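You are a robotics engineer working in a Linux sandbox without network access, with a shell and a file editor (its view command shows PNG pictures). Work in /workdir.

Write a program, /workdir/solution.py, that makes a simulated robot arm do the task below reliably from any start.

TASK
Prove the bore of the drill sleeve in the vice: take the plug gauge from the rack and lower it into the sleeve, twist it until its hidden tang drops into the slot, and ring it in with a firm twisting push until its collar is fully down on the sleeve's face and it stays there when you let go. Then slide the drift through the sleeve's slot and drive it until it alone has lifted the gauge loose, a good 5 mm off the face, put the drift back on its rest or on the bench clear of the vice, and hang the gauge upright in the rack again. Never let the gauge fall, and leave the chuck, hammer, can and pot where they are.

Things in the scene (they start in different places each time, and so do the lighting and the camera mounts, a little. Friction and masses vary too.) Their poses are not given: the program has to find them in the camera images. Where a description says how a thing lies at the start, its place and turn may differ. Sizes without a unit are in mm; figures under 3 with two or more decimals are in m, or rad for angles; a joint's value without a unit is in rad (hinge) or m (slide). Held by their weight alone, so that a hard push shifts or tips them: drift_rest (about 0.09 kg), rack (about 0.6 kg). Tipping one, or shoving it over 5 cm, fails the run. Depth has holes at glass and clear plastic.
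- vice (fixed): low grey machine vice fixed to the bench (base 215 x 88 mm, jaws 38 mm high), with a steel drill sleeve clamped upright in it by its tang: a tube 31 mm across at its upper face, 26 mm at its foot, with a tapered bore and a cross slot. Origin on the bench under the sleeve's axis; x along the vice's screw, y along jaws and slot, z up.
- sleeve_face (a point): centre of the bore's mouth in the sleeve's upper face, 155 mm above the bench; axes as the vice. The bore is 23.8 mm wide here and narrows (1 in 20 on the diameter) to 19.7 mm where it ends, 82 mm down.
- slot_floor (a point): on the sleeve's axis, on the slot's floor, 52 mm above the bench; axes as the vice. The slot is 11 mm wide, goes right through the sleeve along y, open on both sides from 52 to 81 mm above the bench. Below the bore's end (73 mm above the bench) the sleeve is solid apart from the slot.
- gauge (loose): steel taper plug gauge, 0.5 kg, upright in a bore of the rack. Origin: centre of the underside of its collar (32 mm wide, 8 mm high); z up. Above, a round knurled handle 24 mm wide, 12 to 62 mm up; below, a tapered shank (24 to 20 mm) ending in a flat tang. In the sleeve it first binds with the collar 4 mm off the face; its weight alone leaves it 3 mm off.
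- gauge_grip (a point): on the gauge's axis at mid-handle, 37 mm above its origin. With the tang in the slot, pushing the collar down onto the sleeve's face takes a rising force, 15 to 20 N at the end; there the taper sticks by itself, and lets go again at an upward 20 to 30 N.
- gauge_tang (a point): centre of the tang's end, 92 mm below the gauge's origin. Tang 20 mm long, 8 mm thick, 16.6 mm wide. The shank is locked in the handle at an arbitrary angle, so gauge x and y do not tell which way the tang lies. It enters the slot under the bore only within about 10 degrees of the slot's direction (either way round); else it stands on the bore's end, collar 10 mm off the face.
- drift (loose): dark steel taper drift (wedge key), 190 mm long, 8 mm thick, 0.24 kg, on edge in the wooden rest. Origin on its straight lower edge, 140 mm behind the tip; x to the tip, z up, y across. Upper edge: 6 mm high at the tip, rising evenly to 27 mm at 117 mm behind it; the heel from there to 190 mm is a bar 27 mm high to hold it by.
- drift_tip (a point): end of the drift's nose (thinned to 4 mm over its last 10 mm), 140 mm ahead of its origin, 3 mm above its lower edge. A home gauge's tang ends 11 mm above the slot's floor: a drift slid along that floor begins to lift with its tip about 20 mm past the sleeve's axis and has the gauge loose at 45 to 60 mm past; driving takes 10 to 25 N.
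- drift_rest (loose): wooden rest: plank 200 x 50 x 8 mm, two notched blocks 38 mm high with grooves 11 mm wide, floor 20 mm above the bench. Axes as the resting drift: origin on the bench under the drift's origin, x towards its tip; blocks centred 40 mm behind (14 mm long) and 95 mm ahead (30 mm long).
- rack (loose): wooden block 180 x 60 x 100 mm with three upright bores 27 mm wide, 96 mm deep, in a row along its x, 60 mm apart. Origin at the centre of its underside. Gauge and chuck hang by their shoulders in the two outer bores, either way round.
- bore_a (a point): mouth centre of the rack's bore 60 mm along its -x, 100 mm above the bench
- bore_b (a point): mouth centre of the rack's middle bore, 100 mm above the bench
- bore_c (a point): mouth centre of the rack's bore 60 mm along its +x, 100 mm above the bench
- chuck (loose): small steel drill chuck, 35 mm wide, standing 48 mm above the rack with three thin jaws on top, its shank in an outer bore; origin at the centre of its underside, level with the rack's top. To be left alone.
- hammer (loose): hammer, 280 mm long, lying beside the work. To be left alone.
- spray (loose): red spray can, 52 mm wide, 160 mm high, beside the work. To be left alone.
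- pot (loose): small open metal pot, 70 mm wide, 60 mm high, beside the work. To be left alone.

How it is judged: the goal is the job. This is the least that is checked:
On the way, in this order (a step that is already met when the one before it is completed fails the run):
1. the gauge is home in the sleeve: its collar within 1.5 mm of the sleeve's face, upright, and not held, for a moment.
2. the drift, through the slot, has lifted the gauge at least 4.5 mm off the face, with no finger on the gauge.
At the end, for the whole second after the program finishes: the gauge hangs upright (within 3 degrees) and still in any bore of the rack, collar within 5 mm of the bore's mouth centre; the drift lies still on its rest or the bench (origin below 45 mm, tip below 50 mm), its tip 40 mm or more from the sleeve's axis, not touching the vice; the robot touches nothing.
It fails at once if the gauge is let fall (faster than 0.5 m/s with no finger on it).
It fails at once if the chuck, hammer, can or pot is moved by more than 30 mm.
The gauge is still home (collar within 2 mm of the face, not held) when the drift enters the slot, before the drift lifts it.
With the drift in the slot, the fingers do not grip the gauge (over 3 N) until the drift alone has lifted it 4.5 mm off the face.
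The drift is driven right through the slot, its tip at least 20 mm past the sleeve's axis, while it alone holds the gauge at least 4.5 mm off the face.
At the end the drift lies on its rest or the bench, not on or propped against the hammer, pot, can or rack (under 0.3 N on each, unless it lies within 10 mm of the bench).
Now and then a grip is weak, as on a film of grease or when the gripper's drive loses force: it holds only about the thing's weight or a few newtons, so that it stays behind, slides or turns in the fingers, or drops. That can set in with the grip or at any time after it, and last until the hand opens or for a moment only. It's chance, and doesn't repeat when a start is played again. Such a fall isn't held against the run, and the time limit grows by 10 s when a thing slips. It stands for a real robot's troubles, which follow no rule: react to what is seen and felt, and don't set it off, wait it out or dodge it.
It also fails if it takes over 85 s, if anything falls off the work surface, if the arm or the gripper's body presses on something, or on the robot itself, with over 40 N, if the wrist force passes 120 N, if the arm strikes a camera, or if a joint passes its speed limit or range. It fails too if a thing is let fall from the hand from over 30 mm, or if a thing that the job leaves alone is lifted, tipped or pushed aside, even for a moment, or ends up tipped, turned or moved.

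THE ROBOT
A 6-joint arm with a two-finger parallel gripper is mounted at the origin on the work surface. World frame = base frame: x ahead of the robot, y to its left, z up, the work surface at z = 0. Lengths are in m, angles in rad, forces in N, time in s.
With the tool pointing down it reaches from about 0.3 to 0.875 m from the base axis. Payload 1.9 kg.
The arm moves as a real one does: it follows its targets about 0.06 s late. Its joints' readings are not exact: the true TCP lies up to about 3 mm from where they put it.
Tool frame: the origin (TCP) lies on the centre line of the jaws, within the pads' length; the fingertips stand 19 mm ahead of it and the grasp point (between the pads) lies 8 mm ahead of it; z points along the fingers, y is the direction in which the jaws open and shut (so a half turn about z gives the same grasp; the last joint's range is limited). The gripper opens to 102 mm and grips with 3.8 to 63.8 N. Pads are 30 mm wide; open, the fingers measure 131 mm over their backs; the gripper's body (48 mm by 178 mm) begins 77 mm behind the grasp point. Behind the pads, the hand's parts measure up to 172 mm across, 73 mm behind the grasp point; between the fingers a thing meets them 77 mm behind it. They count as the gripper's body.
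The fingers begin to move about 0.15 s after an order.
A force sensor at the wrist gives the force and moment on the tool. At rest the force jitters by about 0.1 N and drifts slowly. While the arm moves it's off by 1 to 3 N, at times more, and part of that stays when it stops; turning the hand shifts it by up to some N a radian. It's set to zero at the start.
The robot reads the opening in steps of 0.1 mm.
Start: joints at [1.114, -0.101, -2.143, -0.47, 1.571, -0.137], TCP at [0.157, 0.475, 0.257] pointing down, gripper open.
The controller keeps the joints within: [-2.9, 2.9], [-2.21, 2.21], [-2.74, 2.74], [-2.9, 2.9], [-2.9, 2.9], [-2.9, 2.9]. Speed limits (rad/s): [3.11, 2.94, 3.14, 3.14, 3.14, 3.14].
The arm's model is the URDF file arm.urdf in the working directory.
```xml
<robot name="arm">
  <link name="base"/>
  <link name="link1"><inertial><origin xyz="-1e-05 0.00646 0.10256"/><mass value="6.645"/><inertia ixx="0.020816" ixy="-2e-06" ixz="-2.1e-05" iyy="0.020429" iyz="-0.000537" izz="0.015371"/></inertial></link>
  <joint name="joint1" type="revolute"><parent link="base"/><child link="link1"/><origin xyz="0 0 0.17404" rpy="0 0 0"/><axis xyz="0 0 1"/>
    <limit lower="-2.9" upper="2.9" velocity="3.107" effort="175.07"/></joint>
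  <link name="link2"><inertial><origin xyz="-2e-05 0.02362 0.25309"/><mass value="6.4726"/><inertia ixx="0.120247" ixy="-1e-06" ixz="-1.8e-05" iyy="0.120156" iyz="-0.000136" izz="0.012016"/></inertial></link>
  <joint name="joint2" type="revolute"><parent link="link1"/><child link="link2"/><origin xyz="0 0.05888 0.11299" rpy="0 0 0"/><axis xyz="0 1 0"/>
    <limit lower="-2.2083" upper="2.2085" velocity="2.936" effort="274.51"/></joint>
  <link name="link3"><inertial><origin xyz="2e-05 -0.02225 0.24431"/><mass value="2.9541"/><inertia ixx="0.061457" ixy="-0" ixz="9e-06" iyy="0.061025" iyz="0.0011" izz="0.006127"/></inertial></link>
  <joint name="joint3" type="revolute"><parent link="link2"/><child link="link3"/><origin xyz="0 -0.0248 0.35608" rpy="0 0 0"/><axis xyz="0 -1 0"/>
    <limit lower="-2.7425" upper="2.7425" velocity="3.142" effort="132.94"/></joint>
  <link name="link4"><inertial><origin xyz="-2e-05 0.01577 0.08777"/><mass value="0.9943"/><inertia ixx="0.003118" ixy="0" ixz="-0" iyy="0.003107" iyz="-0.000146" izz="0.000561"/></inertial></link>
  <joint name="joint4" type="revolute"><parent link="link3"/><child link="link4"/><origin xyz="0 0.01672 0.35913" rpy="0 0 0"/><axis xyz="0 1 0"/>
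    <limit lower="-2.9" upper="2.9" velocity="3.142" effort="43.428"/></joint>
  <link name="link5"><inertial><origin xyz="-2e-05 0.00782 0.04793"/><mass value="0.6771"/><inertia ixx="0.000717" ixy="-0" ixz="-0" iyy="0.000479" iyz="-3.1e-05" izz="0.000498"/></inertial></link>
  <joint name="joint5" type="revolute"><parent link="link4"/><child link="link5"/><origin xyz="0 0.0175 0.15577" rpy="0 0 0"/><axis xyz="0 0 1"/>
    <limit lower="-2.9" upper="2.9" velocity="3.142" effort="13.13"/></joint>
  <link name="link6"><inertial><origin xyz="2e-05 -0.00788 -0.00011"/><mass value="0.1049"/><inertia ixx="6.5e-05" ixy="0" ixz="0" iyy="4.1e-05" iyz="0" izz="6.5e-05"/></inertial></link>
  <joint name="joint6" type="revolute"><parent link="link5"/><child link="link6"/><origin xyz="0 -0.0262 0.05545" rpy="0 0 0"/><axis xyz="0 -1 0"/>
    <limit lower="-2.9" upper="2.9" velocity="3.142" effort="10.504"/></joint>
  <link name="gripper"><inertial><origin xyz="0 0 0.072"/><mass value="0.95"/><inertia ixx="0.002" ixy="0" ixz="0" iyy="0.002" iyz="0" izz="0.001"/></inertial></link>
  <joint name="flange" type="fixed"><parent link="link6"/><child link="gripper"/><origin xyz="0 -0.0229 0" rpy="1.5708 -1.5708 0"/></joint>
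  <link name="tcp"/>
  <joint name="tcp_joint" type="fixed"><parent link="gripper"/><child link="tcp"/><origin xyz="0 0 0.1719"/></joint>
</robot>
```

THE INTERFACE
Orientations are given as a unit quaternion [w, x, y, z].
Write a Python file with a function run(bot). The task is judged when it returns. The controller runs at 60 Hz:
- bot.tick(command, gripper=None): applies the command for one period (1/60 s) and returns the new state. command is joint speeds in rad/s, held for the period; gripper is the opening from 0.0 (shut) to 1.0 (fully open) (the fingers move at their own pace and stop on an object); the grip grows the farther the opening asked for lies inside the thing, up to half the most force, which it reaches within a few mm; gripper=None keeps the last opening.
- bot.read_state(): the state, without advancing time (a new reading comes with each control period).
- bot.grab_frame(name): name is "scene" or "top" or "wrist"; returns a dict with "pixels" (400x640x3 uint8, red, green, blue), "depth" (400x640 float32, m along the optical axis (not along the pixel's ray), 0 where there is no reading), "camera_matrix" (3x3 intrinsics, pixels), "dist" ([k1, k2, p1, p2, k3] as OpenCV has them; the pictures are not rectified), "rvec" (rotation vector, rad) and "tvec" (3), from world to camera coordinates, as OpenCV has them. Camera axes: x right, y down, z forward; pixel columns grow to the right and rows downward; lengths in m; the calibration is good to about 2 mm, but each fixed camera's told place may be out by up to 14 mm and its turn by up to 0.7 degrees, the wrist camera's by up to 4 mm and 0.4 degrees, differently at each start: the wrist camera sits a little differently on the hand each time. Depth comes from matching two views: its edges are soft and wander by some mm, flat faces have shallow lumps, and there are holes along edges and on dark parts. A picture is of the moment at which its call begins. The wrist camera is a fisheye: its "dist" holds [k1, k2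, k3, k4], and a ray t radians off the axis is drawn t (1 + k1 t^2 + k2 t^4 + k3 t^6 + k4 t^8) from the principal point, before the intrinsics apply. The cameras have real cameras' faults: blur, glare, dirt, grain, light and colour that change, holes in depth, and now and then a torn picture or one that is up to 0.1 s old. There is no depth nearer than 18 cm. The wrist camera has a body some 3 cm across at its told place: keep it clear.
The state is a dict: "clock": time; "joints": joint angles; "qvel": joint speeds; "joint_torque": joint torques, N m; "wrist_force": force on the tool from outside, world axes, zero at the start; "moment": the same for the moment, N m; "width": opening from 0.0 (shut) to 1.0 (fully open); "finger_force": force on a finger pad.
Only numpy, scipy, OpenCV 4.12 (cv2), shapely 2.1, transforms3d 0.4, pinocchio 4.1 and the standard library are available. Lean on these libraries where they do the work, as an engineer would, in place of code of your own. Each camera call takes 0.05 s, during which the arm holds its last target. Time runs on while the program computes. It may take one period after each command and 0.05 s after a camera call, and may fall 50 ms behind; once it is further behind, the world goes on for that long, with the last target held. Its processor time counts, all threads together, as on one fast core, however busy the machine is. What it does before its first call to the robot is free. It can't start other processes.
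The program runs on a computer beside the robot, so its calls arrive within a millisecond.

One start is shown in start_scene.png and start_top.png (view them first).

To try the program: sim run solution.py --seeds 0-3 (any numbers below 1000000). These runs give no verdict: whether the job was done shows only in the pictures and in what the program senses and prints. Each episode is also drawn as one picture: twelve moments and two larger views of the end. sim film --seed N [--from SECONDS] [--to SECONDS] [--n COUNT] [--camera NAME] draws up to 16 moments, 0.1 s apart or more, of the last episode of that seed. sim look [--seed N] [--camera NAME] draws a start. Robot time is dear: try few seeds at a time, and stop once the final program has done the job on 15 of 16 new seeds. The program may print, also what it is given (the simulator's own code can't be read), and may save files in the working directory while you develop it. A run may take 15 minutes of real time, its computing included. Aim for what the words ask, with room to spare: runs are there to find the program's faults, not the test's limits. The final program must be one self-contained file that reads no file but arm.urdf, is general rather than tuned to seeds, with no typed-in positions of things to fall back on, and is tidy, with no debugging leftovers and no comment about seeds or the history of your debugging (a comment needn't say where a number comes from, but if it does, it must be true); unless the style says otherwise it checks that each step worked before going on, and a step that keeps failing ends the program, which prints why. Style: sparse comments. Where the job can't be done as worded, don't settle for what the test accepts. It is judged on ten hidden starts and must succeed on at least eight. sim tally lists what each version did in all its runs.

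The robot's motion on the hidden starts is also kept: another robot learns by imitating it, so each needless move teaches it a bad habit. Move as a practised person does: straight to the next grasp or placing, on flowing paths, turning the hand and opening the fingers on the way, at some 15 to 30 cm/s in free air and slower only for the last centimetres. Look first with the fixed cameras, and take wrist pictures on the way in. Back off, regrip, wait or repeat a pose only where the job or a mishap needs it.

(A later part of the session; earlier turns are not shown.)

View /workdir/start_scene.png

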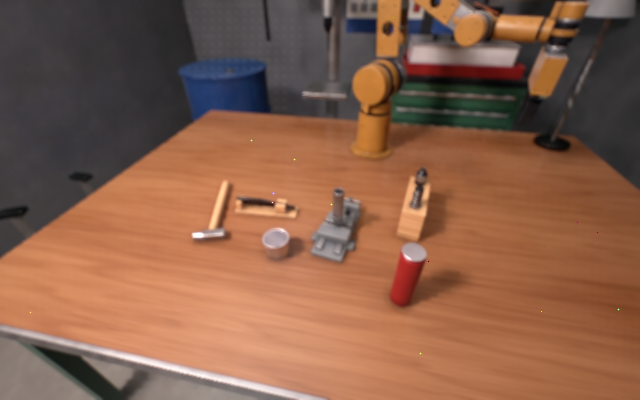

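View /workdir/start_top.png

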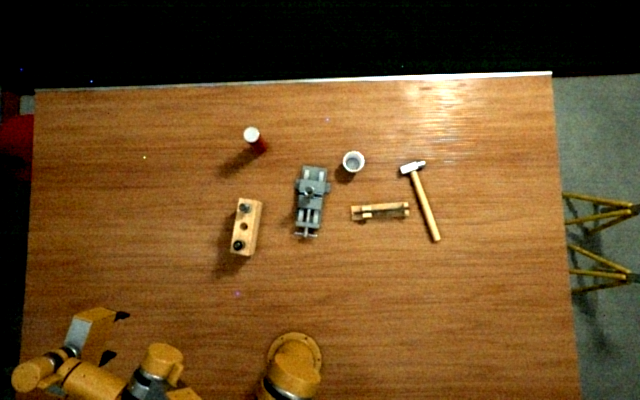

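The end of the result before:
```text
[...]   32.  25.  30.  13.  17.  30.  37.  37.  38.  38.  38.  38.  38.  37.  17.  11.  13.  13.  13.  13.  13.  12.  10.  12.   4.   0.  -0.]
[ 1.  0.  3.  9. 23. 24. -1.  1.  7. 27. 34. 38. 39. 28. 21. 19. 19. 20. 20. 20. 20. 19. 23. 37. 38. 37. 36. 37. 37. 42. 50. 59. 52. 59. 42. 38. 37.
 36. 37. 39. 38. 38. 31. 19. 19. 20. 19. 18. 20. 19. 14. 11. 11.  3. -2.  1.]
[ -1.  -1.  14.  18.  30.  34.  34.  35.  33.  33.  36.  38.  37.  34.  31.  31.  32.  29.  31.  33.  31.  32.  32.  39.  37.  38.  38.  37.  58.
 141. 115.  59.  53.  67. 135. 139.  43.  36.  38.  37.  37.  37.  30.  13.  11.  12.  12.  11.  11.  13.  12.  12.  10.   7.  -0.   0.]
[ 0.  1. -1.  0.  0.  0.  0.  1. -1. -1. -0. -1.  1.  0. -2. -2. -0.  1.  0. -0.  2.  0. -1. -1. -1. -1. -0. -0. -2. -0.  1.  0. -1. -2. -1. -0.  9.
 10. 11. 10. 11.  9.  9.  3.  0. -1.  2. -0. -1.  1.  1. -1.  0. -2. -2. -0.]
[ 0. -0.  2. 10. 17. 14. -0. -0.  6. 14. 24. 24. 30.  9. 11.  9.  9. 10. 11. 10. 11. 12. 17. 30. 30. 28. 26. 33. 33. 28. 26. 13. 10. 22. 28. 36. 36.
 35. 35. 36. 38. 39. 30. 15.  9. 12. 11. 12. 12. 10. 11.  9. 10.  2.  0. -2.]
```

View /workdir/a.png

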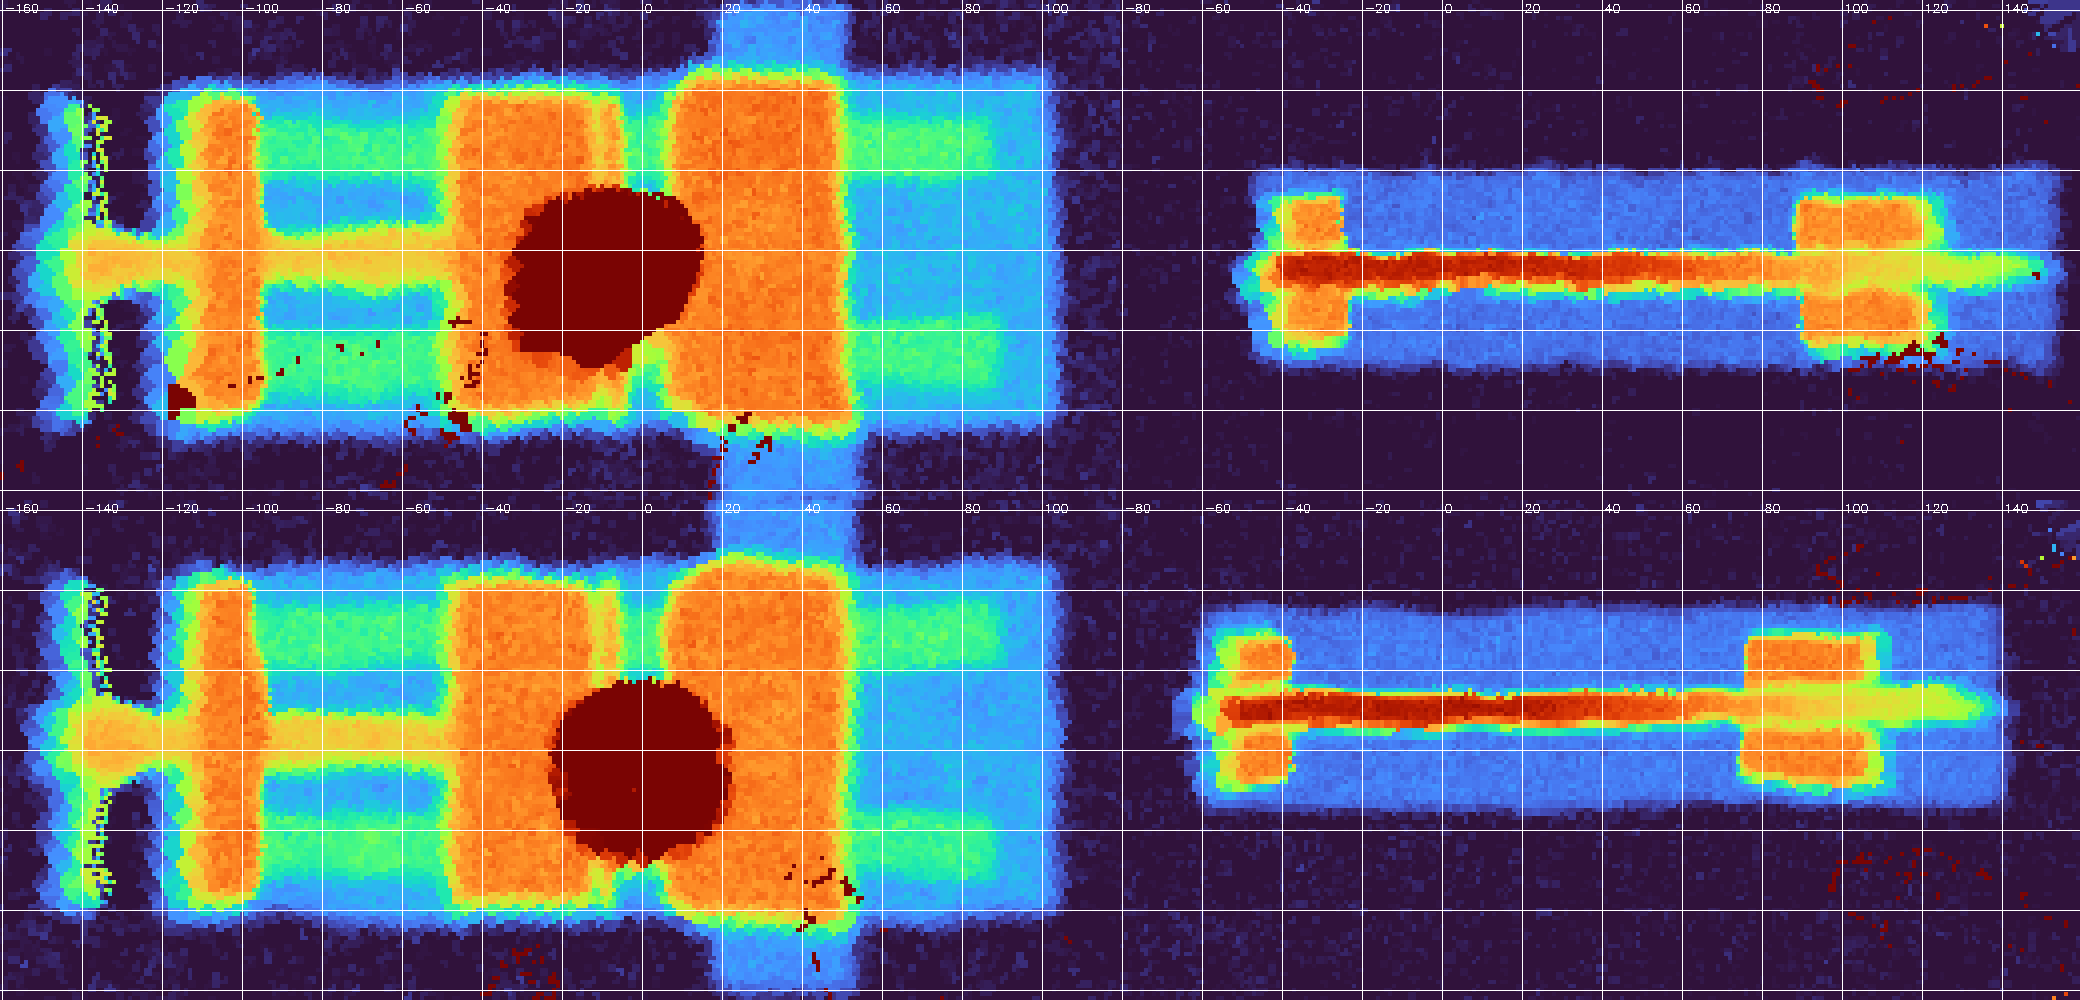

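```bash
cd /workdir; cat > dev/p1.py <<'E'
"""Ring a taper plug gauge into a drill sleeve, drift it out again and put both tools back."""
from collections import namedtuple

import cv2
import numpy as np
import pinocchio as pin
from scipy import ndimage

MM = 1e-3
DT = 1 / 60


class Failed(Exception):
    pass


def unit(angle):
    return np.array([np.cos(angle), np.sin(angle)])


def wrap(angle):
    return (angle + np.pi) % (2 * np.pi) - np.pi


def turn(angle):
    c, s = unit(angle)
    return np.array([[c, -s], [s, c]])


def at(place, x, y=0.0):
    """World xy of a point given in the frame of place = (x, y, yaw)."""
    return place[:2] + turn(place[2]) @ [x, y]


# ---------------------------------------------------------------- shapes

# In mm. Boxes: x0, x1, y0, y1, top. Posts: x, radius, top. Bores: x, radius, floor.
Shape = namedtuple("Shape", "boxes posts bores", defaults=((), (), ()))

RACK = Shape([(-90, 90, -30, 30, 100)],
             [(60, 16, 108), (60, 12, 162), (-60, 17.5, 134), (-60, 9, 146)],
             [(0, 13.5, 4)])
VICE = Shape([(-113, 102, -44, 44, 12), (19, 52, -62, 62, 10), (-96, 88, 17, 32, 19.5),
              (-96, 88, -32, -17, 19.5), (5, 51, -44, 44, 38), (-49, -5, -40, 40, 38),
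              (-112, -96, -40, 40, 38), (-142, -49, -6.5, 6.5, 32)],
             [(0, 13.5, 100), (0, 14.5, 130), (0, 15.5, 155)], [(0, 11.9, 60)])
REST = Shape([(-55, 145, -25, 25, 8), (-47, -33, -19, 19, 38), (80, 110, 5.5, 19, 38),
              (80, 110, -19, -5.5, 38), (-50, 30, -4, 4, 47)]
             + [(x, x + 22, -4, 4, 26 + 0.18 * (129 - x)) for x in range(30, 140, 22)])
POT = Shape(posts=[(0, 35, 60)], bores=[(0, 31, 3)])


def outline(shape):
    """Bounding box x0, x1, y0, y1, top, in m."""
    b = np.array([*shape.boxes, *[(x - r, x + r, -r, r, top) for x, r, top in shape.posts]]) * MM
    return b[:, 0].min(), b[:, 1].max(), b[:, 2].min(), b[:, 3].max(), b[:, 4].max()


def cast(shape, x, y, sx, sy):
    """Height at which each ray (x + sx z, y + sy z), coming down, meets the shape or the bench."""
    sx, sy = (np.where(abs(s) < 1e-4, np.float32(1e-4), s) for s in (sx, sy))
    z = np.zeros_like(x)

    def chord(cx, r):
        a, b = sx * sx + sy * sy, (x - cx * MM) * sx + y * sy
        root = a * (r * MM) ** 2 - ((x - cx * MM) * sy - y * sx) ** 2
        half = np.where(root > 0, np.sqrt(abs(root)), -1)
        return (-b - half) / a, (-b + half) / a

    def add(low, high, top):
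        high = np.minimum(high, top * MM)
        np.maximum(z, high, out=z, where=high > low)

    for x0, x1, y0, y1, top in shape.boxes:
        a, b, c, d = (x0 * MM - x) / sx, (x1 * MM - x) / sx, (y0 * MM - y) / sy, (y1 * MM - y) / sy
        add(np.maximum(np.minimum(a, b), np.minimum(c, d)),
            np.minimum(np.maximum(a, b), np.maximum(c, d)), top)
    for cx, r, top in shape.posts:
        add(*chord(cx, r), top)
    for cx, r, floor in shape.bores:
        low, high = chord(cx, r)
        z = np.where((low < z) & (z < high), np.maximum(low, floor * MM), z)
    return z


# ---------------------------------------------------------------- seeing

def pixel_rays(frame, fisheye):
    """Each pixel's ray at unit depth; NaN where a fisheye looks too far sideways."""
    rows, cols = frame["depth"].shape
    grid = (np.mgrid[:rows // 4, :cols // 4][::-1].reshape(2, -1).T * 4 + 1.5)[:, None]
    undistort = cv2.fisheye.undistortPoints if fisheye else cv2.undistortPoints
    xy = undistort(grid, frame["camera_matrix"], frame["dist"]).reshape(rows // 4, cols // 4, 2)
    xy = cv2.resize(xy.astype(np.float32), (cols, rows))
    xy[np.hypot(xy[..., 0], xy[..., 1]) > 1.5] = np.nan
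    return np.dstack([xy, np.ones((rows, cols), np.float32)])


def mount_error(frame, tool):
    """How far, in camera axes, the wide-open fingertips appear from their told place."""
    red = ndimage.gaussian_filter(frame["pixels"][..., 0].astype(float), 0.7)
    slope = np.gradient(red)

    def project(points, shift=(0, 0, 0)):
        world = points @ tool.rotation.T + tool.translation
        return cv2.fisheye.projectPoints(world[None], frame["rvec"], frame["tvec"] + shift,
                                         frame["camera_matrix"], frame["dist"])[0][0]

    shifts = np.mgrid[-10:10.1:0.25, -10:10.1:0.25].reshape(2, -1).T
    rows, seen = [], []
    for side in (-1, 1):
        inner = project(np.array([(x, side * TIP_Y, 19) for x in np.linspace(-9, 10, 12)]) * MM)
        front = project(np.array([(TIP_X, side * y, 19) for y in np.linspace(54, 57.5, 4)]) * MM)
        score = 0
        for edge, gradient in ((inner, -side * slope[1]), (front, -slope[0])):
            uv = (edge + shifts[:, None]).T
            score = score + ndimage.map_coordinates(gradient, uv[::-1], order=1).mean(0)
        seen += list(shifts[score.argmax()])
        corner = np.array([(TIP_X, side * TIP_Y, 19)]) * MM
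        rows += list(np.array([(project(corner, e * MM) - project(corner))[0] for e in np.eye(3)]).T)
    prior = np.diag([0.1, 0.1, 0.15])
    return np.linalg.lstsq(np.vstack([rows, prior]), np.r_[seen, 0, 0, 0], rcond=None)[0] * MM

TIP_X, TIP_Y = 13.5, 52.3


class View:
    """A depth picture levelled on the bench about a pivot; heights are from the bench."""

    def __init__(self, frames, rays, pivot=None, shift=0.0):
        depth = np.array([f["depth"] for f in frames])
        with np.errstate(invalid="ignore"):
            depth = depth.sum(0) / (depth > 0).sum(0).astype(np.float32)
        rotation = cv2.Rodrigues(frames[0]["rvec"])[0].T
        eye = -rotation @ (frames[0]["tvec"] + shift)
        pivot = eye if pivot is None else pivot
        p = (rays[::4, ::4] * depth[::4, ::4, None]).reshape(-1, 3) @ rotation.T + eye
        p = p[(abs(p[:, 2]) < 0.04) & (np.hypot(*(p - eye)[:, :2].T) < 0.5)]
        basis, residual = np.c_[p[:, :2] - pivot[:2], np.ones(len(p))], p[:, 2] - np.median(p[:, 2])
        for band in (15 * MM, 8 * MM, 4 * MM, 3 * MM):
            flat = abs(residual) < band
            plane = np.linalg.lstsq(basis[flat], p[flat, 2], rcond=None)[0]
            residual = p[:, 2] - basis @ plane
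        level = pin.exp3(np.array([-plane[1], plane[0], 0.0]))
        self.bench = plane[2]
        self.eye = (pivot + level @ (eye - pivot) - [0, 0, self.bench]).astype(np.float32)
        direction = cv2.transform(rays, level @ rotation)
        self.points = self.eye + direction * depth[..., None]
        self.slope = direction[..., :2] / direction[..., 2:]
        self.foot = self.eye[:2] - self.slope * self.eye[2]
        self.height = self.points[..., 2]

    def plan(self, corner, size, cell):
        """Height map from above, and which of its cells were seen."""
        p = self.points[self.height < 0.175]
        ij = np.floor((p[:, :2] - corner) / cell).astype(int)
        n = np.ceil(np.asarray(size) / cell).astype(int)
        keep = ((ij >= 0) & (ij < n)).all(1)
        heights = np.full(n[0] * n[1], -1, np.float32)
        np.maximum.at(heights, ij[keep] @ [n[1], 1], p[keep, 2])
        heights = heights.reshape(n)
        return np.maximum(heights, 0), heights > -1

    def search(self, shape, corner, size, yaws, cell):
        """Best coarse place of a shape whose origin lies in the given region."""
        x0, x1, y0, y1, _ = outline(shape)
        margin = 12 * MM
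        n = int((np.hypot(max(-x0, x1), y1) + margin) / cell) + 1
        heights, seen = self.plan(corner - n * cell, np.asarray(size) + 2 * n * cell, cell)
        heights, seen = np.sqrt(heights + 0.004) - np.sqrt(0.004), seen.astype(np.float32)
        heights = (heights * seen).astype(np.float32)
        x, y = np.mgrid[-n:n + 1, -n:n + 1].astype(np.float32) * np.float32(cell)
        model = np.sqrt(cast(shape, x, y, 0 * x, 0 * x) + 0.004) - np.sqrt(0.004)
        model = cv2.GaussianBlur(model.astype(np.float32), (0, 0), 0.7)
        near = ((x > x0 - margin) & (x < x1 + margin) & (abs(y) < y1 + margin)).astype(np.float32)
        best = (np.inf, None)
        for yaw in yaws:
            spin = cv2.getRotationMatrix2D((n, n), np.degrees(yaw), 1)
            t, w = (cv2.warpAffine(a, spin, a.shape) for a in (model, near))
            cost = (cv2.matchTemplate(heights * heights + (1 - seen) * 0.004, w, cv2.TM_CCORR)
                    - 2 * cv2.matchTemplate(heights, w * t, cv2.TM_CCORR)
                    + cv2.matchTemplate(seen, w * t * t, cv2.TM_CCORR)) / (w * t * t).sum()
            ij = np.unravel_index(cost.argmin(), cost.shape)
            if cost[ij] < best[0]:
                best = (cost[ij], np.r_[corner + (np.array(ij) + 0.5) * cell, wrap(yaw)])
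        return best[1]

    def fit(self, shape, place, blurs=(3, 1.5, 1.5)):
        """Refine a place by rendering the shape into the picture; returns it and the misfit."""
        x0, x1, y0, y1, top = outline(shape)
        back = turn(place[2]).astype(np.float32)
        near = np.zeros(self.height.shape, bool)
        foot, slope = (self.foot[::4, ::4] - place[:2]) @ back, self.slope[::4, ::4] @ back
        for z in np.linspace(0, top, 5):
            x, y = np.moveaxis(foot + slope * z, 2, 0)
            near[::4, ::4] |= (x > x0 - 0.012) & (x < x1 + 0.012) & (abs(y) < y1 + 0.012)
        near = cv2.dilate(near.astype(np.uint8), np.ones((5, 5)))
        u, v, w, h = cv2.boundingRect(near)
        if w * h == 0:
            return place, np.inf
        box = np.s_[v:v + h, u:u + w]
        foot, slope = np.nan_to_num(self.foot[box]), np.nan_to_num(self.slope[box])
        valid = np.isfinite(self.height[box])
        valid &= ~ndimage.binary_dilation(self.height[box] > 0.175, iterations=3)
        measured = np.where(valid, self.height[box], 0)

        def smooth(image, sigma):
            weight = cv2.GaussianBlur(valid.astype(np.float32), (0, 0), sigma) + 1e-6
            return cv2.GaussianBlur(image * valid, (0, 0), sigma) / weight

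        def render(p, sigma):
            back = turn(p[2]).T
            x, y = cv2.split(cv2.transform(foot, np.c_[back, -back @ p[:2]]))
            z = cast(shape, x, y, *cv2.split(cv2.transform(slope, back)))
            return smooth(cv2.GaussianBlur(z, (0, 0), 1.0), sigma)

        use = valid & (near[box] > 0)
        if use.sum() < 200:
            return place, np.inf
        steps = np.diag([1.5 * MM, 1.5 * MM, 0.025])
        for sigma in blurs:
            target, model = smooth(measured, sigma), render(place, sigma)
            jacobian = np.array([(render(place + s, sigma) - render(place - s, sigma))[use] / 2
                                 for s in steps]).T
            noise = np.hypot(1.5 * MM, np.hypot(*np.gradient(model)))[use]
            for _ in range(2):
                error = (target - model)[use] / noise
                weight = 1 / noise / np.sqrt(1 + (error / sigma) ** 2)
                place = place + steps @ np.linalg.lstsq(jacobian * weight[:, None],
                                                        error * noise * weight, rcond=None)[0]
                model = render(place, sigma)
        solid = model[use] > 4 * MM
        if solid.sum() < 50:
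            return place, np.inf
        return place, np.minimum(abs(target - model)[use] / noise, 5)[solid].mean()

    def find(self, shape, yaws=np.radians(np.arange(0, 360, 10))):
        """Place of a shape anywhere within the arm's reach."""
        place = self.search(shape, np.array([0.3, -0.5]), (0.52, 1.0), yaws, 6 * MM)
        return self.fit(shape, place, (1.5, 1))

    def refind(self, shape, guess):
        """Place of a shape that is known to some 25 mm."""
        place = self.search(shape, guess[:2] - 0.03, (0.06, 0.06), [guess[2]], 3 * MM)
        return self.fit(shape, place)
E
cat > dev/t1.py <<'E'
from p1 import *
import pickle,glob,time
np.set_printoptions(precision=1,suppress=True,linewidth=170)
cv2.setNumThreads(1)
m=pin.buildModelFromUrdf('arm.urdf');dd=m.createData()
def fk(q): pin.framesForwardKinematics(m,dd,q); return dd.oMf[m.getFrameId('tcp')].copy()
def s(p): return p*[1e3,1e3,57.3]
E=[]
for i,p in enumerate(sorted(glob.glob('data/g*.pkl'))):
    o=pickle.load(open(p,'rb')); t=time.time()
    v=View(o['top'][:2],pixel_rays(o['top'][0],False))
    r=[v.find(S) for S in (RACK,VICE,REST)]+[v.find(POT,[0])]; t=time.time()-t
    alt=[v.fit(RACK,r[0][0]+[0,0,np.pi],(1.5,1))[1], v.fit(REST,np.r_[at(r[2][0],.08),r[2][0][2]+np.pi],(1.5,1))[1]]
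    e=[mount_error(f,fk(o['s']['joints']))*1e3 for f in o['wrist'][:2]];E.append(e[0])
    print(i,*[f'{s(a).round()}{b:.2f}' for a,b in r],'%.2f %.2f'%tuple(alt),*e,'%.2f'%t)
print(np.mean(E,0),np.std(E,0))
for e in range(4):
    S,F=pickle.load(open(f'data/e{e}.pkl','rb'))
    v=View([F[0][2]],pixel_rays(F[0][2],False)); g=[v.find(S)[0] for S in (RACK,VICE,REST)]
    sh=mount_error(F[2][2],fk(F[2][1]['joints'])); rays=pixel_rays(F[2][2],True); print(sh*1e3,*map(s,g))
    for k in range(8):
        _,st,f=F[3+2*k];t=time.time(); v=View([f],rays,fk(st['joints']).translation,sh); out=''
        for j in ([0,1] if k<6 else [2]):
            p,c=v.refind((RACK,VICE,REST)[j],g[j])
            if j==0: p[:2]=at(p,.06)
            out+=f' {s(p)} {c:.2f}'
        print(' ',k,'%.1f'%(v.bench*1e3),out,'%.2f'%(time.time()-t))
E
OMP_NUM_THREADS=1 python3 dev/t1.py
```

```text
0 [ 615.  235. -164.]0.38 [512. -23.   3.]0.55 [ 575. -370.   81.]0.60 [     357.     -414. -5418691.]2.30 0.50 1.76 [ 0.1 -0.6 -0.6] [ 0.1 -0.6 -0.6] 0.54
1 [603. 174. 161.]0.45 [474.  65. -20.]0.67 [ 645. -309.   96.]0.67 [     315.      488. -6394331.]2.91 0.60 1.79 [ 0.8  1.6 -0.6] [ 0.8  1.6 -0.6] 0.55
2 [ 541.  210. -181.]0.68 [659. -36.  18.]0.78 [ 497. -268.   90.]0.80 [   572.   -293. 125605.]2.29 0.50 1.83 [-2.5  0.8  0.8] [-2.5  0.8  0.8] 0.51
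3 [ 587.  216. -179.]0.72 [598. -24. -16.]0.62 [ 446. -348.   56.]0.58 [    713.    -300. -152300.]2.67 0.52 1.65 [1.1 1.8 2.9] [1.1 1.8 2.9] 0.57
4 [502. 188. 164.]0.66 [476.  77. -18.]0.69 [ 643. -187.   90.]0.84 [    532.    -210. 2125336.]2.31 0.42 1.74 [ 0.1 -2.5  3.3] [ 0.1 -2.5  3.3] 0.57
5 [ 478.  164. -177.]0.53 [497. -15.  -4.]0.69 [ 626. -247.   92.]0.51 [    757.     224. 2082667.]2.85 0.77 1.67 [ 1.  -0.3 -1.5] [ 1.2 -0.3 -1.5] 0.52
6 [ 477.  235. -164.]0.52 [656.   1.  -9.]0.61 [ 473. -274.   70.]0.69 [    335.    -326. 2083236.]2.47 0.71 1.75 [ 1.2 -4.3  1.6] [ 1.1 -4.4  1.3] 0.57
7 [ 541.  297. -182.]0.56 [560.  42. -11.]0.62 [ 448. -227.   94.]0.60 [    574.    -227. -220409.]2.22 0.71 1.78 [-0.9 -0.7  0.2] [-0.8 -0.4  0.5] 0.55
8 [ 538.  327. -160.]0.53 [648.  -4. -19.]0.69 [ 427. -355.   61.]0.63 [     793.     -241. -3341433.]2.67 0.74 1.67 [1.  1.5 1.3] [1.1 1.8 1.6] 0.54
9 [ 465.  245. -163.]0.38 [598. -60. -14.]0.79 [ 419. -365.   96.]0.64 [     557.     -209. -2153991.]2.20 0.55 1.66 [-2.3  1.   3.3] [-2.3  1.   3.3] 0.50
10 [ 579.  177. -175.]0.58 [645. -47.  10.]0.69 [ 615. -301.  104.]0.55 [    790.     340. -768292.]2.62 0.47 1.61 [ 1.7 -1.2  0.6] [ 1.7 -1.2  0.6] 0.53
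11 [635. 125. 164.]0.64 [471.   5.  11.]0.66 [ 550. -224.   89.]0.65 [    330.     317. 2023758.]2.60 0.45 1.87 [-1.1  0.5  0.9] [-1.   0.2  0.5] 0.56
12 [ 426.  299. -164.]0.50 [546.  63. -13.]0.64 [ 558. -262.   85.]0.69 [   343.    403. 987414.]2.84 0.71 1.70 [-0.3 -1.4 -2.1] [-0.4 -1.4 -1.8] 0.49
13 [562. 242. 168.]0.75 [599. 101. -12.]0.88 [ 504. -138.   92.]0.70 [   352.    164. 501453.]2.35 0.56 1.72 [ 2.3 -0.6 -0.8] [ 2.3 -0.6 -0.8] 0.51
14 [ 468.  352. -166.]0.63 [516.  45.  16.]0.65 [ 503. -362.   83.]0.61 [    739.     -63. 3698237.]2.53 0.43 1.71 [1.  1.  1.3] [1.1 1.  1. ] 0.52
15 [ 516.  159. -171.]0.46 [657.  10. -18.]0.62 [ 633. -325.   90.]0.73 [     361.      112. -1589667.]2.49 0.61 1.81 [-3.5 -0.7 -1.4] [-3.5 -0.7 -1.4] 0.58
16 [ 552.  293. -160.]0.72 [476.  -9.  -6.]0.63 [ 529. -231.  112.]0.55 [    411.     173. 2111716.]2.42 0.53 1.74 [-0.6  1.6  0. ] [-0.5  1.6 -0.3] 0.50
17 [553. 324. 172.]0.50 [439. -61. -17.]0.76 [ 481. -326.   77.]0.56 [     665.      456. -1585299.]2.94 0.65 1.68 [0.8 2.1 0.7] [0.7 1.6 0.1] 0.50
18 [384. 242. -20.]0.63 [616. -21.  -4.]0.76 [ 448. -243.   97.]0.68 [    668.     468. -381246.]3.10 0.48 1.69 [-0.3 -2.5 -2. ] [-0.5 -2.5 -2. ] 0.58
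19 [ 539.  276. -175.]0.59 [446.  54. -17.]0.59 [ 562. -262.   92.]0.90 [   763.   -260. 650032.]2.29 0.74 1.70 [-1.9 -0.1  2. ] [-1.9 -0.1  2. ] 0.48
20 [ 560.  304. -169.]0.64 [ 603. -101.  -18.]0.66 [ 396. -348.   52.]0.62 [   407.   -165. 775780.]2.22 0.49 1.75 [ 0.6 -2.  -0.4] [ 0.6 -2.  -0.4] 0.49
21 [ 600.  122. -181.]0.70 [662. -48.   0.]0.80 [ 452. -407.   91.]0.61 [ 787.  422. 5089.]3.15 0.53 1.57 [ 0.1 -0.6 -0.6] [ 0.3 -0.6 -0.3] 0.43
22 [ 582.  279. -159.]0.59 [567. -29.   7.]0.74 [ 612. -248.  111.]0.52 [  511.   106. 30722.]2.38 0.45 1.68 [ 0.9 -0.   2. ] [ 0.9 -0.   2. ] 0.39
23 [ 623.  224. -182.]0.52 [671.  25. -15.]0.67 [ 586. -191.   84.]0.62 [    804.     478. 1953906.]3.08 0.62 1.72 [ 0.6  1.1 -3.1] [ 0.6  1.1 -3.1] 0.54
24 [ 477.  330. -165.]0.75 [511. 129.   2.]0.66 [ 558. -348.   70.]0.70 [     302.      460. -3897851.]2.60 0.53 1.65 [-3.  -4.2 -0.1] [-3.  -4.2 -0.1] 0.55
25 [ 531.  352. -170.]0.59 [681.  26.  -7.]0.63 [ 471. -350.   70.]0.58 [     428.      491. -6916074.]2.89 0.81 1.58 [ 2.7 -1.8  2.1] [ 2.7 -1.8  2.1] 0.51
26 [ 465.  318. -181.]0.48 [483.  40.   9.]0.68 [ 484. -202.   85.]0.59 [    668.     -49. 1849776.]2.41 0.70 1.70 [-0.8  2.2  2. ] [-0.9  2.2  1.7] 0.53
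27 [ 544.  240. -174.]0.73 [ 445. -138.   -6.]0.63 [ 414. -362.   91.]0.84 [    744.     -35. 2552202.]2.43 0.53 1.93 [-2.6  0.6  1.2] [-2.6  0.6  1.2] 0.51
28 [ 520.  375. -171.]0.63 [550.  37. -10.]0.71 [ 402. -376.   67.]0.48 [    340.     193. 2198385.]2.37 0.42 1.69 [0.5 1.4 0.1] [0.6 1.7 0.4] 0.51
29 [545. 115. 164.]0.56 [644. -46.  -1.]0.65 [ 447. -186.   91.]0.61 [   574.   -195. 407697.]2.25 0.68 1.82 [ 3.2 -2.7 -0.2] [ 3.3 -2.7  0.1] 0.57
30 [592. 241. 171.]0.58 [461.  96. -17.]0.68 [ 505. -257.  118.]0.49 [   674.    -72. 254198.]2.64 0.49 1.65 [-1.7 -3.6  2.5] [-1.5 -3.2  3.1] 0.53
31 [ 482.  340. -161.]0.64 [640.  66.   4.]0.71 [ 507. -275.   73.]0.56 [    788.     -54. 1451096.]2.33 0.41 1.70 [-0.   0.4  2.9] [-0.   0.4  2.9] 0.45
[-0.1 -0.4  0.6] [1.6 1.8 1.6]
[ 0.8  1.6 -0.6] [604.7 173.4 162.1] [473.6  66.  -20. ] [ 647.1 -309.1   97.5]
  0 1.2  [532.7 193.4 162.6] 0.46 [460.5  66.8 -19.4] 0.43 0.39
  1 0.9  [532.5 193.2 162.7] 0.50 [460.   67.1 -19.3] 0.51 0.48
  2 1.2  [533.5 193.5 162.4] 0.47 [461.5  66.9 -19.6] 0.54 0.51
  3 1.6  [533.8 192.4 162.7] 0.37 [462.   66.  -19.6] 0.50 0.33
  4 1.6  [533.1 192.5 162.7] 0.44 [461.2  66.  -19.4] 0.49 0.40
  5 1.2  [532.7 192.1 162.8] 0.48 [460.7  65.9 -19.6] 0.58 0.54
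  6 0.7  [ 637.1 -308.2   97.4] 0.40 0.13
  7 0.3  [ 637.3 -307.7   97.4] 0.44 0.13
[-2.5  0.7  0.8] [ 541.8  211.  -181.1] [659.4 -36.1  18.7] [ 500.3 -269.9   92.5]
  0 1.5  [487.3 213.  177.6] 1.08 [664.7 -35.3  18. ] 0.59 0.32
  1 1.3  [487.1 213.  177.7] 1.15 [664.6 -35.3  17.7] 0.60 0.30
  2 1.4  [489.3 212.1 178.2] 1.06 [665.9 -36.   17.8] 0.65 0.26
  3 1.6  [490.1 210.6 178.7] 0.32 [667.7 -35.7  17.7] 0.51 0.37
  4 1.6  [488.7 211.9 178.6] 0.67 [666.1 -35.4  18. ] 0.51 0.35
  5 1.3  [488.2 211.7 178.6] 0.86 [665.6 -35.3  17.8] 0.57 0.52
  6 1.5  [ 504.7 -270.2   91.4] 0.42 0.13
  7 1.4  [ 504.9 -269.5   91.2] 0.49 0.16
[1.1 1.8 2.9] [ 588.9  215.7 -178.2] [598.7 -24.8 -15.8] [ 447.2 -347.4   54.4]
  0 0.7  [ 519.4  222.8 -180.6] 0.99 [588.6 -20.4 -16.7] 1.89 0.34
  1 0.7  [ 519.2  222.9 -180.8] 1.30 [588.4 -20.7 -16.2] 2.46 0.40
  2 0.7  [ 521.7  221.4 -180. ] 1.06 [589.9 -20.6 -16.8] 0.80 0.32
  3 0.9  [ 525.6  221.1 -180.8] 0.28 [592.3 -21.2 -16.9] 0.47 0.29
  4 0.9  [ 522.4  221.3 -180.1] 0.77 [590.9 -20.6 -16.9] 0.46 0.34
  5 0.9  [ 521.8  221.5 -180.3] 0.69 [590.4 -20.7 -16.8] 0.51 0.40
  6 1.0  [ 442.5 -343.4   54.5] 0.37 0.15
  7 1.1  [ 443.2 -343.    54.4] 0.50 0.22
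[ 0.1 -0.6 -0.6] [ 615.5  235.8 -165.4] [512.3 -22.7   3.8] [ 574.8 -369.1   81.6]
  0 0.8  [ 552.5  219.9 -164.4] 0.39 [506.3 -21.    3.2] 0.55 0.37
  1 0.7  [ 552.2  220.  -164.4] 0.42 [506.1 -21.3   3.6] 0.56 0.42
  2 0.8  [ 553.6  219.5 -164.3] 0.33 [507.6 -21.2   3.2] 0.57 0.30
  3 1.0  [ 556.2  217.5 -170.5] 0.33 [509.6 -21.5   3.1] 0.49 0.23
  4 1.0  [ 554.4  219.  -164.3] 0.32 [508.2 -21.2   3.1] 0.48 0.29
  5 0.9  [ 553.8  219.1 -164.1] 0.29 [507.8 -21.1   2.9] 0.48 0.39
  6 0.6  [ 571.8 -367.3   79.9] 0.32 0.11
  7 0.5  [ 572.1 -366.8   79.8] 0.45 0.16
```

```bash
cd /workdir; python3 - <<'E'
s=open('dev/p1.py').read()
s=s.replace("TIP_X, TIP_Y = 13.5, 52.3","TIP_X, TIP_Y = 14.0, 52.3")
s=s.replace("POT = Shape(posts=[(0, 35, 60)], bores=[(0, 31, 3)])","POT_BLURRED = Shape(posts=[(0, 39, 40)], bores=[(0, 24, 6)])")
a=s.index("    def find(self"); b=s.index("    def refind")
s=s[:a]+'''    def find(self, shape, yaws=np.radians(np.arange(0, 360, 12))):
        """Coarse place of a shape anywhere within the arm's reach."""
        return self.search(shape, np.array([0.3, -0.5]), (0.52, 1.0), yaws, 6 * MM)

'''+s[b:]
s=s.replace("blurs=(3, 1.5, 1.5)","blurs=(2.5, 1.5)")
open('dev/p1.py','w').write(s)
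E
cat > dev/p2.py <<'E'


# ---------------------------------------------------------------- moving

# A pose is x, y, z, yaw, pitch of the TCP. A leg runs to a pose and rounds the corner there.
Leg = namedtuple("Leg", "pose speed blend", defaults=(0.28, 0.0))
METRIC = np.array([1, 1, 1, 0.14, 0.14])
ACCELERATION = 0.9


def pose(xy, z, yaw, pitch=0.0):
    return np.array([xy[0], xy[1], z, yaw, pitch])


def trajectory(start, legs):
    """One pose per control period along the legs, from rest to rest."""
    corners = [start * METRIC] + [leg.pose * METRIC for leg in legs]
    path, limit = [corners[0]], [0.0]

    def extend(control, end, speed):
        begin = path[-1]
        length = np.linalg.norm(control - begin) + np.linalg.norm(end - control)
        if length > 1e-6:
            t = np.linspace(0, 1, int(length / MM) + 4)[1:, None]
            path.extend((1 - t) ** 2 * begin + 2 * t * (1 - t) * control + t * t * end)
            limit.extend([speed] * len(t))

    for i, leg in enumerate(legs):
        corner, after = corners[i + 1], corners[min(i + 2, len(legs))]
        before, ahead = np.linalg.norm(corner - path[-1]), np.linalg.norm(after - corner)
        cut = min(leg.blend, before, 0.6 * ahead)
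        entry = corner + (path[-1] - corner) * cut / max(before, 1e-9)
        extend((path[-1] + entry) / 2, entry, leg.speed)
        extend(corner, corner + (after - corner) * cut / max(ahead, 1e-9), leg.speed)
    if len(path) < 3:
        return [corners[-1] / METRIC]
    path, speed = np.array(path), np.array(limit)
    chords = np.diff(path, axis=0)
    ds = np.linalg.norm(chords, axis=1)
    bend = np.linalg.norm(np.diff(chords / ds[:, None], axis=0), axis=1) / ds[1:]
    speed[1:-1] = np.minimum(speed[1:-1], np.sqrt(1.5 * ACCELERATION / (bend + 1e-9)))
    speed[-1] = 0
    for i in range(len(ds)):
        speed[i + 1] = min(speed[i + 1], np.sqrt(speed[i] ** 2 + 2 * ACCELERATION * ds[i]))
    for i in reversed(range(len(ds))):
        speed[i] = min(speed[i], np.sqrt(speed[i + 1] ** 2 + 2 * ACCELERATION * ds[i]))
    times = np.r_[0, np.cumsum(2 * ds / (speed[1:] + speed[:-1]))]
    clock = np.arange(-2 * DT, times[-1] + 4 * DT, DT)
    samples = np.array([np.interp(clock, times, axis) for axis in path.T]).T
    return ndimage.uniform_filter1d(samples, 6, axis=0, mode="nearest") / METRIC


class Arm:
    def __init__(self, bot):
        self.model = pin.buildModelFromUrdf("arm.urdf")
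        self.data = self.model.createData()
        self.frame = self.model.getFrameId("tcp")
        self.bot = bot
        self.state = bot.read_state()
        self.q = np.array(self.state["joints"])
        tool = self.tool()
        self.pose = pose(tool.translation, tool.translation[2], np.arctan2(*tool.rotation[1::-1, 0]))
        self.opening = 1.0
        self.wrench = np.zeros(6)
        self.zero = np.zeros(6)

    def tool(self, q=None):
        pin.framesForwardKinematics(self.model, self.data, self.state["joints"] if q is None else q)
        return self.data.oMf[self.frame].copy()

    @property
    def position(self):
        return self.tool().translation

    @property
    def force(self):
        return (self.wrench - self.zero)[:3]

    @property
    def torque(self):
        return (self.wrench - self.zero)[5]

    @property
    def gap(self):
        return self.state["width"] * 0.102

    def tare(self):
        self.zero = self.wrench.copy()

    def fingers(self, gap):
        self.opening = gap / 0.102

    def step(self, target):
        q, rotation = self.q.copy(), pin.rpy.rpyToMatrix(np.pi, target[4], target[3])
        for _ in range(2):
            tool = self.tool(q)
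            error = np.r_[target[:3] - tool.translation, pin.log3(rotation @ tool.rotation.T)]
            q += np.linalg.solve(pin.computeFrameJacobian(self.model, self.data, q, self.frame,
                                                          pin.LOCAL_WORLD_ALIGNED), error)
        if (abs(q) > self.model.upperPositionLimit - 0.02).any():
            raise Failed("a pose is out of the arm's reach")
        speeds = (q - self.q) / DT
        speeds /= max(1, abs(speeds).max() / 2.6)
        self.q += speeds * DT
        self.pose = np.array(target)
        self.state = self.bot.tick(speeds, self.opening)
        self.wrench += 0.5 * (np.r_[self.state["wrist_force"], self.state["moment"]] - self.wrench)

    def hold(self, seconds, until=lambda: False):
        for _ in range(round(seconds / DT)):
            self.step(self.pose)
            if until():
                return True
        return False

    def give(self, axes, slack=1.0, gain=1.2 * MM):
        """One period's yielding to the force along the given directions."""
        force = np.array(axes) @ self.force
        size = np.linalg.norm(force)
        rate = min(gain * max(size - slack, 0), 12 * MM)
        return np.r_[force @ np.array(axes) / (size + 1e-9) * rate * DT, 0, 0]

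    def move(self, *legs, stop=lambda: False, soft=lambda: 0.0):
        """Follow the legs, yielding by soft() each period; False if stop() cut the move short."""
        offset = np.zeros(5)
        for target in trajectory(self.pose, legs):
            offset += soft()
            self.step(target + offset)
            if stop():
                return False
        return True


LEVEL = np.eye(3)[:2]
E
cat > dev/e2.py <<'E'

def run(bot):
    arm=Arm(bot)
    def say(*a): print('%.2f'%arm.state['clock'],*[np.round(x,4) if not isinstance(x,str) else x for x in a])
    tops=[bot.grab_frame('top') for _ in range(2)]; w=bot.grab_frame('wrist')
    shift=mount_error(w,arm.tool()); rays=pixel_rays(w,True)
    top=View(tops,pixel_rays(tops[0],False))
    r=top.fit(RACK,top.find(RACK,np.radians(np.arange(0,180,12))),(1.5,1))
    rack=min(r,top.fit(RACK,r[0]+[0,0,np.pi],(1,)),key=lambda x:x[1])[0]
    vice=top.fit(VICE,top.find(VICE),(1.5,1))[0]; rest=top.fit(REST,top.find(REST),(1.5,1))[0]; pot=top.find(POT_BLURRED,[0])
    say('top',rack,vice,rest,pot,shift)
    def look():
        arm.hold(.12); return View([bot.grab_frame('wrist')],rays,arm.position,shift)
    yaw=np.arctan2(vice[1],vice[0])-1.3
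    arm.fingers(.046)
    arm.move(Leg(pose(at(rack,.06)-.035*unit(yaw),.235,yaw)))
    v=look(); rack,c=v.refind(RACK,rack); g=at(rack,.06); b=v.bench; say('rack',g,c,b)
    arm.tare()
    arm.move(Leg(pose(g,.195,yaw),.2,.02),Leg(pose(g,.138+b,yaw),.15))
    arm.fingers(0); arm.hold(.7); say('grip',arm.gap,arm.state['finger_force'],arm.force)
    arm.move(Leg(pose(g,.315,yaw),.2,.04),Leg(pose(vice[:2]-.04*unit(yaw),.31,yaw)))
    v=look(); vice,c=v.refind(VICE,vice); b=v.bench; say('vice',vice,c,b,arm.force); s=vice[:2]
    arm.hold(.05); arm.tare()
    home=.193+b
    arm.move(Leg(pose(s,home+.102,yaw),.15,.012),Leg(pose(s,home+.097,yaw),.05),Leg(pose(s,home+.068,yaw),.04),Leg(pose(s,home+.015,yaw),.08),Leg(pose(s,home-.002,yaw),.012),
        stop=lambda:arm.force[2]>9, soft=lambda:arm.give(LEVEL,2) if arm.pose[2]<home+.09 else 0)
    say('down',arm.position-[*s,home],arm.force)
    z0=arm.position[2]
    for i in range(260):
        arm.step(arm.pose+arm.give(LEVEL,1.5)+[0,0,np.clip((arm.force[2]-10)*1.0*MM,-.015,.01)*DT,min(i/10,1)*.9*DT,0])
        if abs(arm.torque)>.3 or arm.position[2]<home+.0055: break
    say('twist',i,arm.position-[*s,home],arm.force,arm.torque)
    for i in range(100):
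        arm.step(arm.pose+arm.give(LEVEL,1.5)+[0,0,np.clip((arm.force[2]-36)*.6*MM,-.008,.01)*DT,(.1*DT),0])
    say('ring',arm.position-[*s,home],arm.force,arm.torque)
    for i in range(50):
        arm.step(arm.pose+arm.give(LEVEL,.5)+[0,0,np.clip((arm.force[2]-5)*1*MM,-.008,.01)*DT,np.clip(arm.torque,-.3,.3)*DT,0])
    say('ease',arm.position-[*s,home],arm.force,arm.torque); s2=arm.position[:2]
    arm.fingers(.046); arm.hold(.5)
    near=lambda a:wrap(a+1.57)-1.57
    dy=near(rest[2]+np.pi); lk=at(rest,.08); u=(lk-s)/np.linalg.norm(lk-s); y0=arm.pose[3]
    arm.move(Leg(pose(s2,.26,y0),.2,.015),Leg(pose(s2+.05*u,.255,y0+(dy-y0)*.2),.28,.03),Leg(pose(lk,.16,dy)))
    bot.grab_frame('scene')
    arm.fingers(.028)
    v=look(); rest,c=v.refind(REST,rest); br=v.bench; say('rest',rest,c,br); dy=near(rest[2]+np.pi); d=at(rest,-.003)
    arm.tare()
    arm.move(Leg(pose(d,.095,dy),.25,.025),Leg(pose(d,.044+br,dy),.15))
    arm.fingers(0); arm.hold(.7); say('grip',arm.gap,arm.state['finger_force'],arm.force)
    sl=vice[2]+np.pi/2; sy=near(sl+np.pi); pitch=float(PITCH)
    def slot(dd,lift,p):
        return pose(s+unit(sl)*(dd-.143*np.cos(p)+.024*np.sin(p)),.052+b+lift+.024*np.cos(p)+.143*np.sin(p)-max(0,dd-.013)*np.tan(p),sy,-p)
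    arm.move(Leg(pose(d,.11,dy),.2,.025),Leg(slot(-.05,.025,pitch),.25,.02),Leg(slot(-.022,.002,pitch),.15))
    arm.hold(.15); arm.tare(); say('enter')
    ax=[[*unit(vice[2]),0],[0,0,1]]
    ok=arm.move(Leg(slot(0,.002,pitch),.03),Leg(slot(.01,0,pitch),.04),Leg(slot(.062,0,pitch),.03),stop=lambda:np.linalg.norm(arm.force)>45,soft=lambda:arm.give(ax,2.5))
    say('driven',ok,arm.force); arm.hold(.2); bot.grab_frame('scene')
    arm.move(Leg(slot(.005,.0005,pitch),.06),Leg(slot(-.025,.002,pitch),.15,.005),Leg(slot(-.05,.025,pitch),.25,.02),Leg(pose(d,.11,dy),.25,.025),Leg(pose(d,.068,dy),.15),Leg(pose(d,.0445+br,dy),.04))
    say('rest',arm.force); bot.grab_frame('scene')
    arm.fingers(.046); arm.hold(.4)
    arm.move(Leg(pose(d,.1,dy),.25,.03),Leg(pose(s2+.06*u,.26,yaw),.28,.03),Leg(pose(s2,.26,yaw),.28,.015),Leg(pose(s2,home+.003,yaw),.15))
    arm.tare(); arm.fingers(0); arm.hold(.7); say('grip',arm.gap,arm.force)
    arm.move(Leg(pose(s2,.21,yaw),.04),Leg(pose(s2,.32,yaw),.2,.02),Leg(pose(g,.315,yaw),.28,.04),Leg(pose(g,.24,yaw),.2),Leg(pose(g,.15,yaw),.08),Leg(pose(g,.1385+b,yaw),.02))
    say('hung',arm.force)
    arm.fingers(.046); arm.hold(.4); arm.move(Leg(pose(g,.22,yaw),.2))
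PITCH=0
E
cat dev/p1.py dev/p2.py dev/e2.py dev/log.py > dev/x.py; sim run dev/x.py --seeds 0
```

```text
seed 0: stopped at 24.15 s: the program stopped with an error, or used up its computing time (24.15 s, 0.13 s of it while the program computed)
  peaks (forces smoothed over 0.04 s; joint_speed as a share of its limit): {'wrist_N': 30.19, 'joint_speed': 0.44}
  printed:
    Traceback (most recent call last):
      File "/workdir/dev/x.py", line 456, in run
        try: _run(L)
             ~~~~^^^
      File "/workdir/dev/x.py", line 434, in run
        say('driven',ok,arm.force); arm.hold(.2); bot.grab_frame('scene')
        ~~~^^^^^^^^^^^^^^^^^^^^^^^
      File "/workdir/dev/x.py", line 382, in say
        def say(*a): print('%.2f'%arm.state['clock'],*[np.round(x,4) if not isinstance(x,str) else x for x in a])
                                                       ~~~~~~~~^^^^^
    numpy._core._exceptions._UFuncOutputCastingError: Cannot cast ufunc 'multiply' output from dtype('float64') to dtype('bool') with casting rule 'same_kind'
    0.00 top [0.6044 0.1731 2.8321] [ 0.474   0.0655 -0.3627] [ 0.6458 -0.3098  1.6858] [ 0.753 -0.209  0.   ] [ 0.001   0.0021 -0.0003]
    2.83 rack [0.5332 0.1931] 0.4913 0.0012
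    4.47 grip 0.0233 31.834 [-1.9238 -0.2851  3.5788]
    6.25 vice [ 0.4623  0.0657 -0.3428] 0.5055 0.0017 [-0.217  -0.2162 -4.621 ]
    8.77 down [ 0.0003 -0.0002  0.011 ] [-7.8819 -0.868   9.049 ]
    11.38 twist 156 [-0.0012 -0.0002  0.0054] [1.0629 1.9561 1.2265] -0.002
    13.05 ring [-0.0006  0.0009 -0.0052] [-1.5562 -0.4804 25.1442] -0.107
    13.88 ease [-0.0009  0.0009 -0.005 ] [11.4895 -0.3517 -2.116 ] -0.0125
    17.23 rest [ 0.6374 -0.3085  1.7009] 0.4385 0.0007
    19.00 grip 0.0078 31.8773 [-0.1079 -0.0877 -1.2468]
    21.27 enter
    LOG data/r1799216706.876.pkl
seed 0 drawn, picture: /workdir/pics/film_37_0.png
1 run
```

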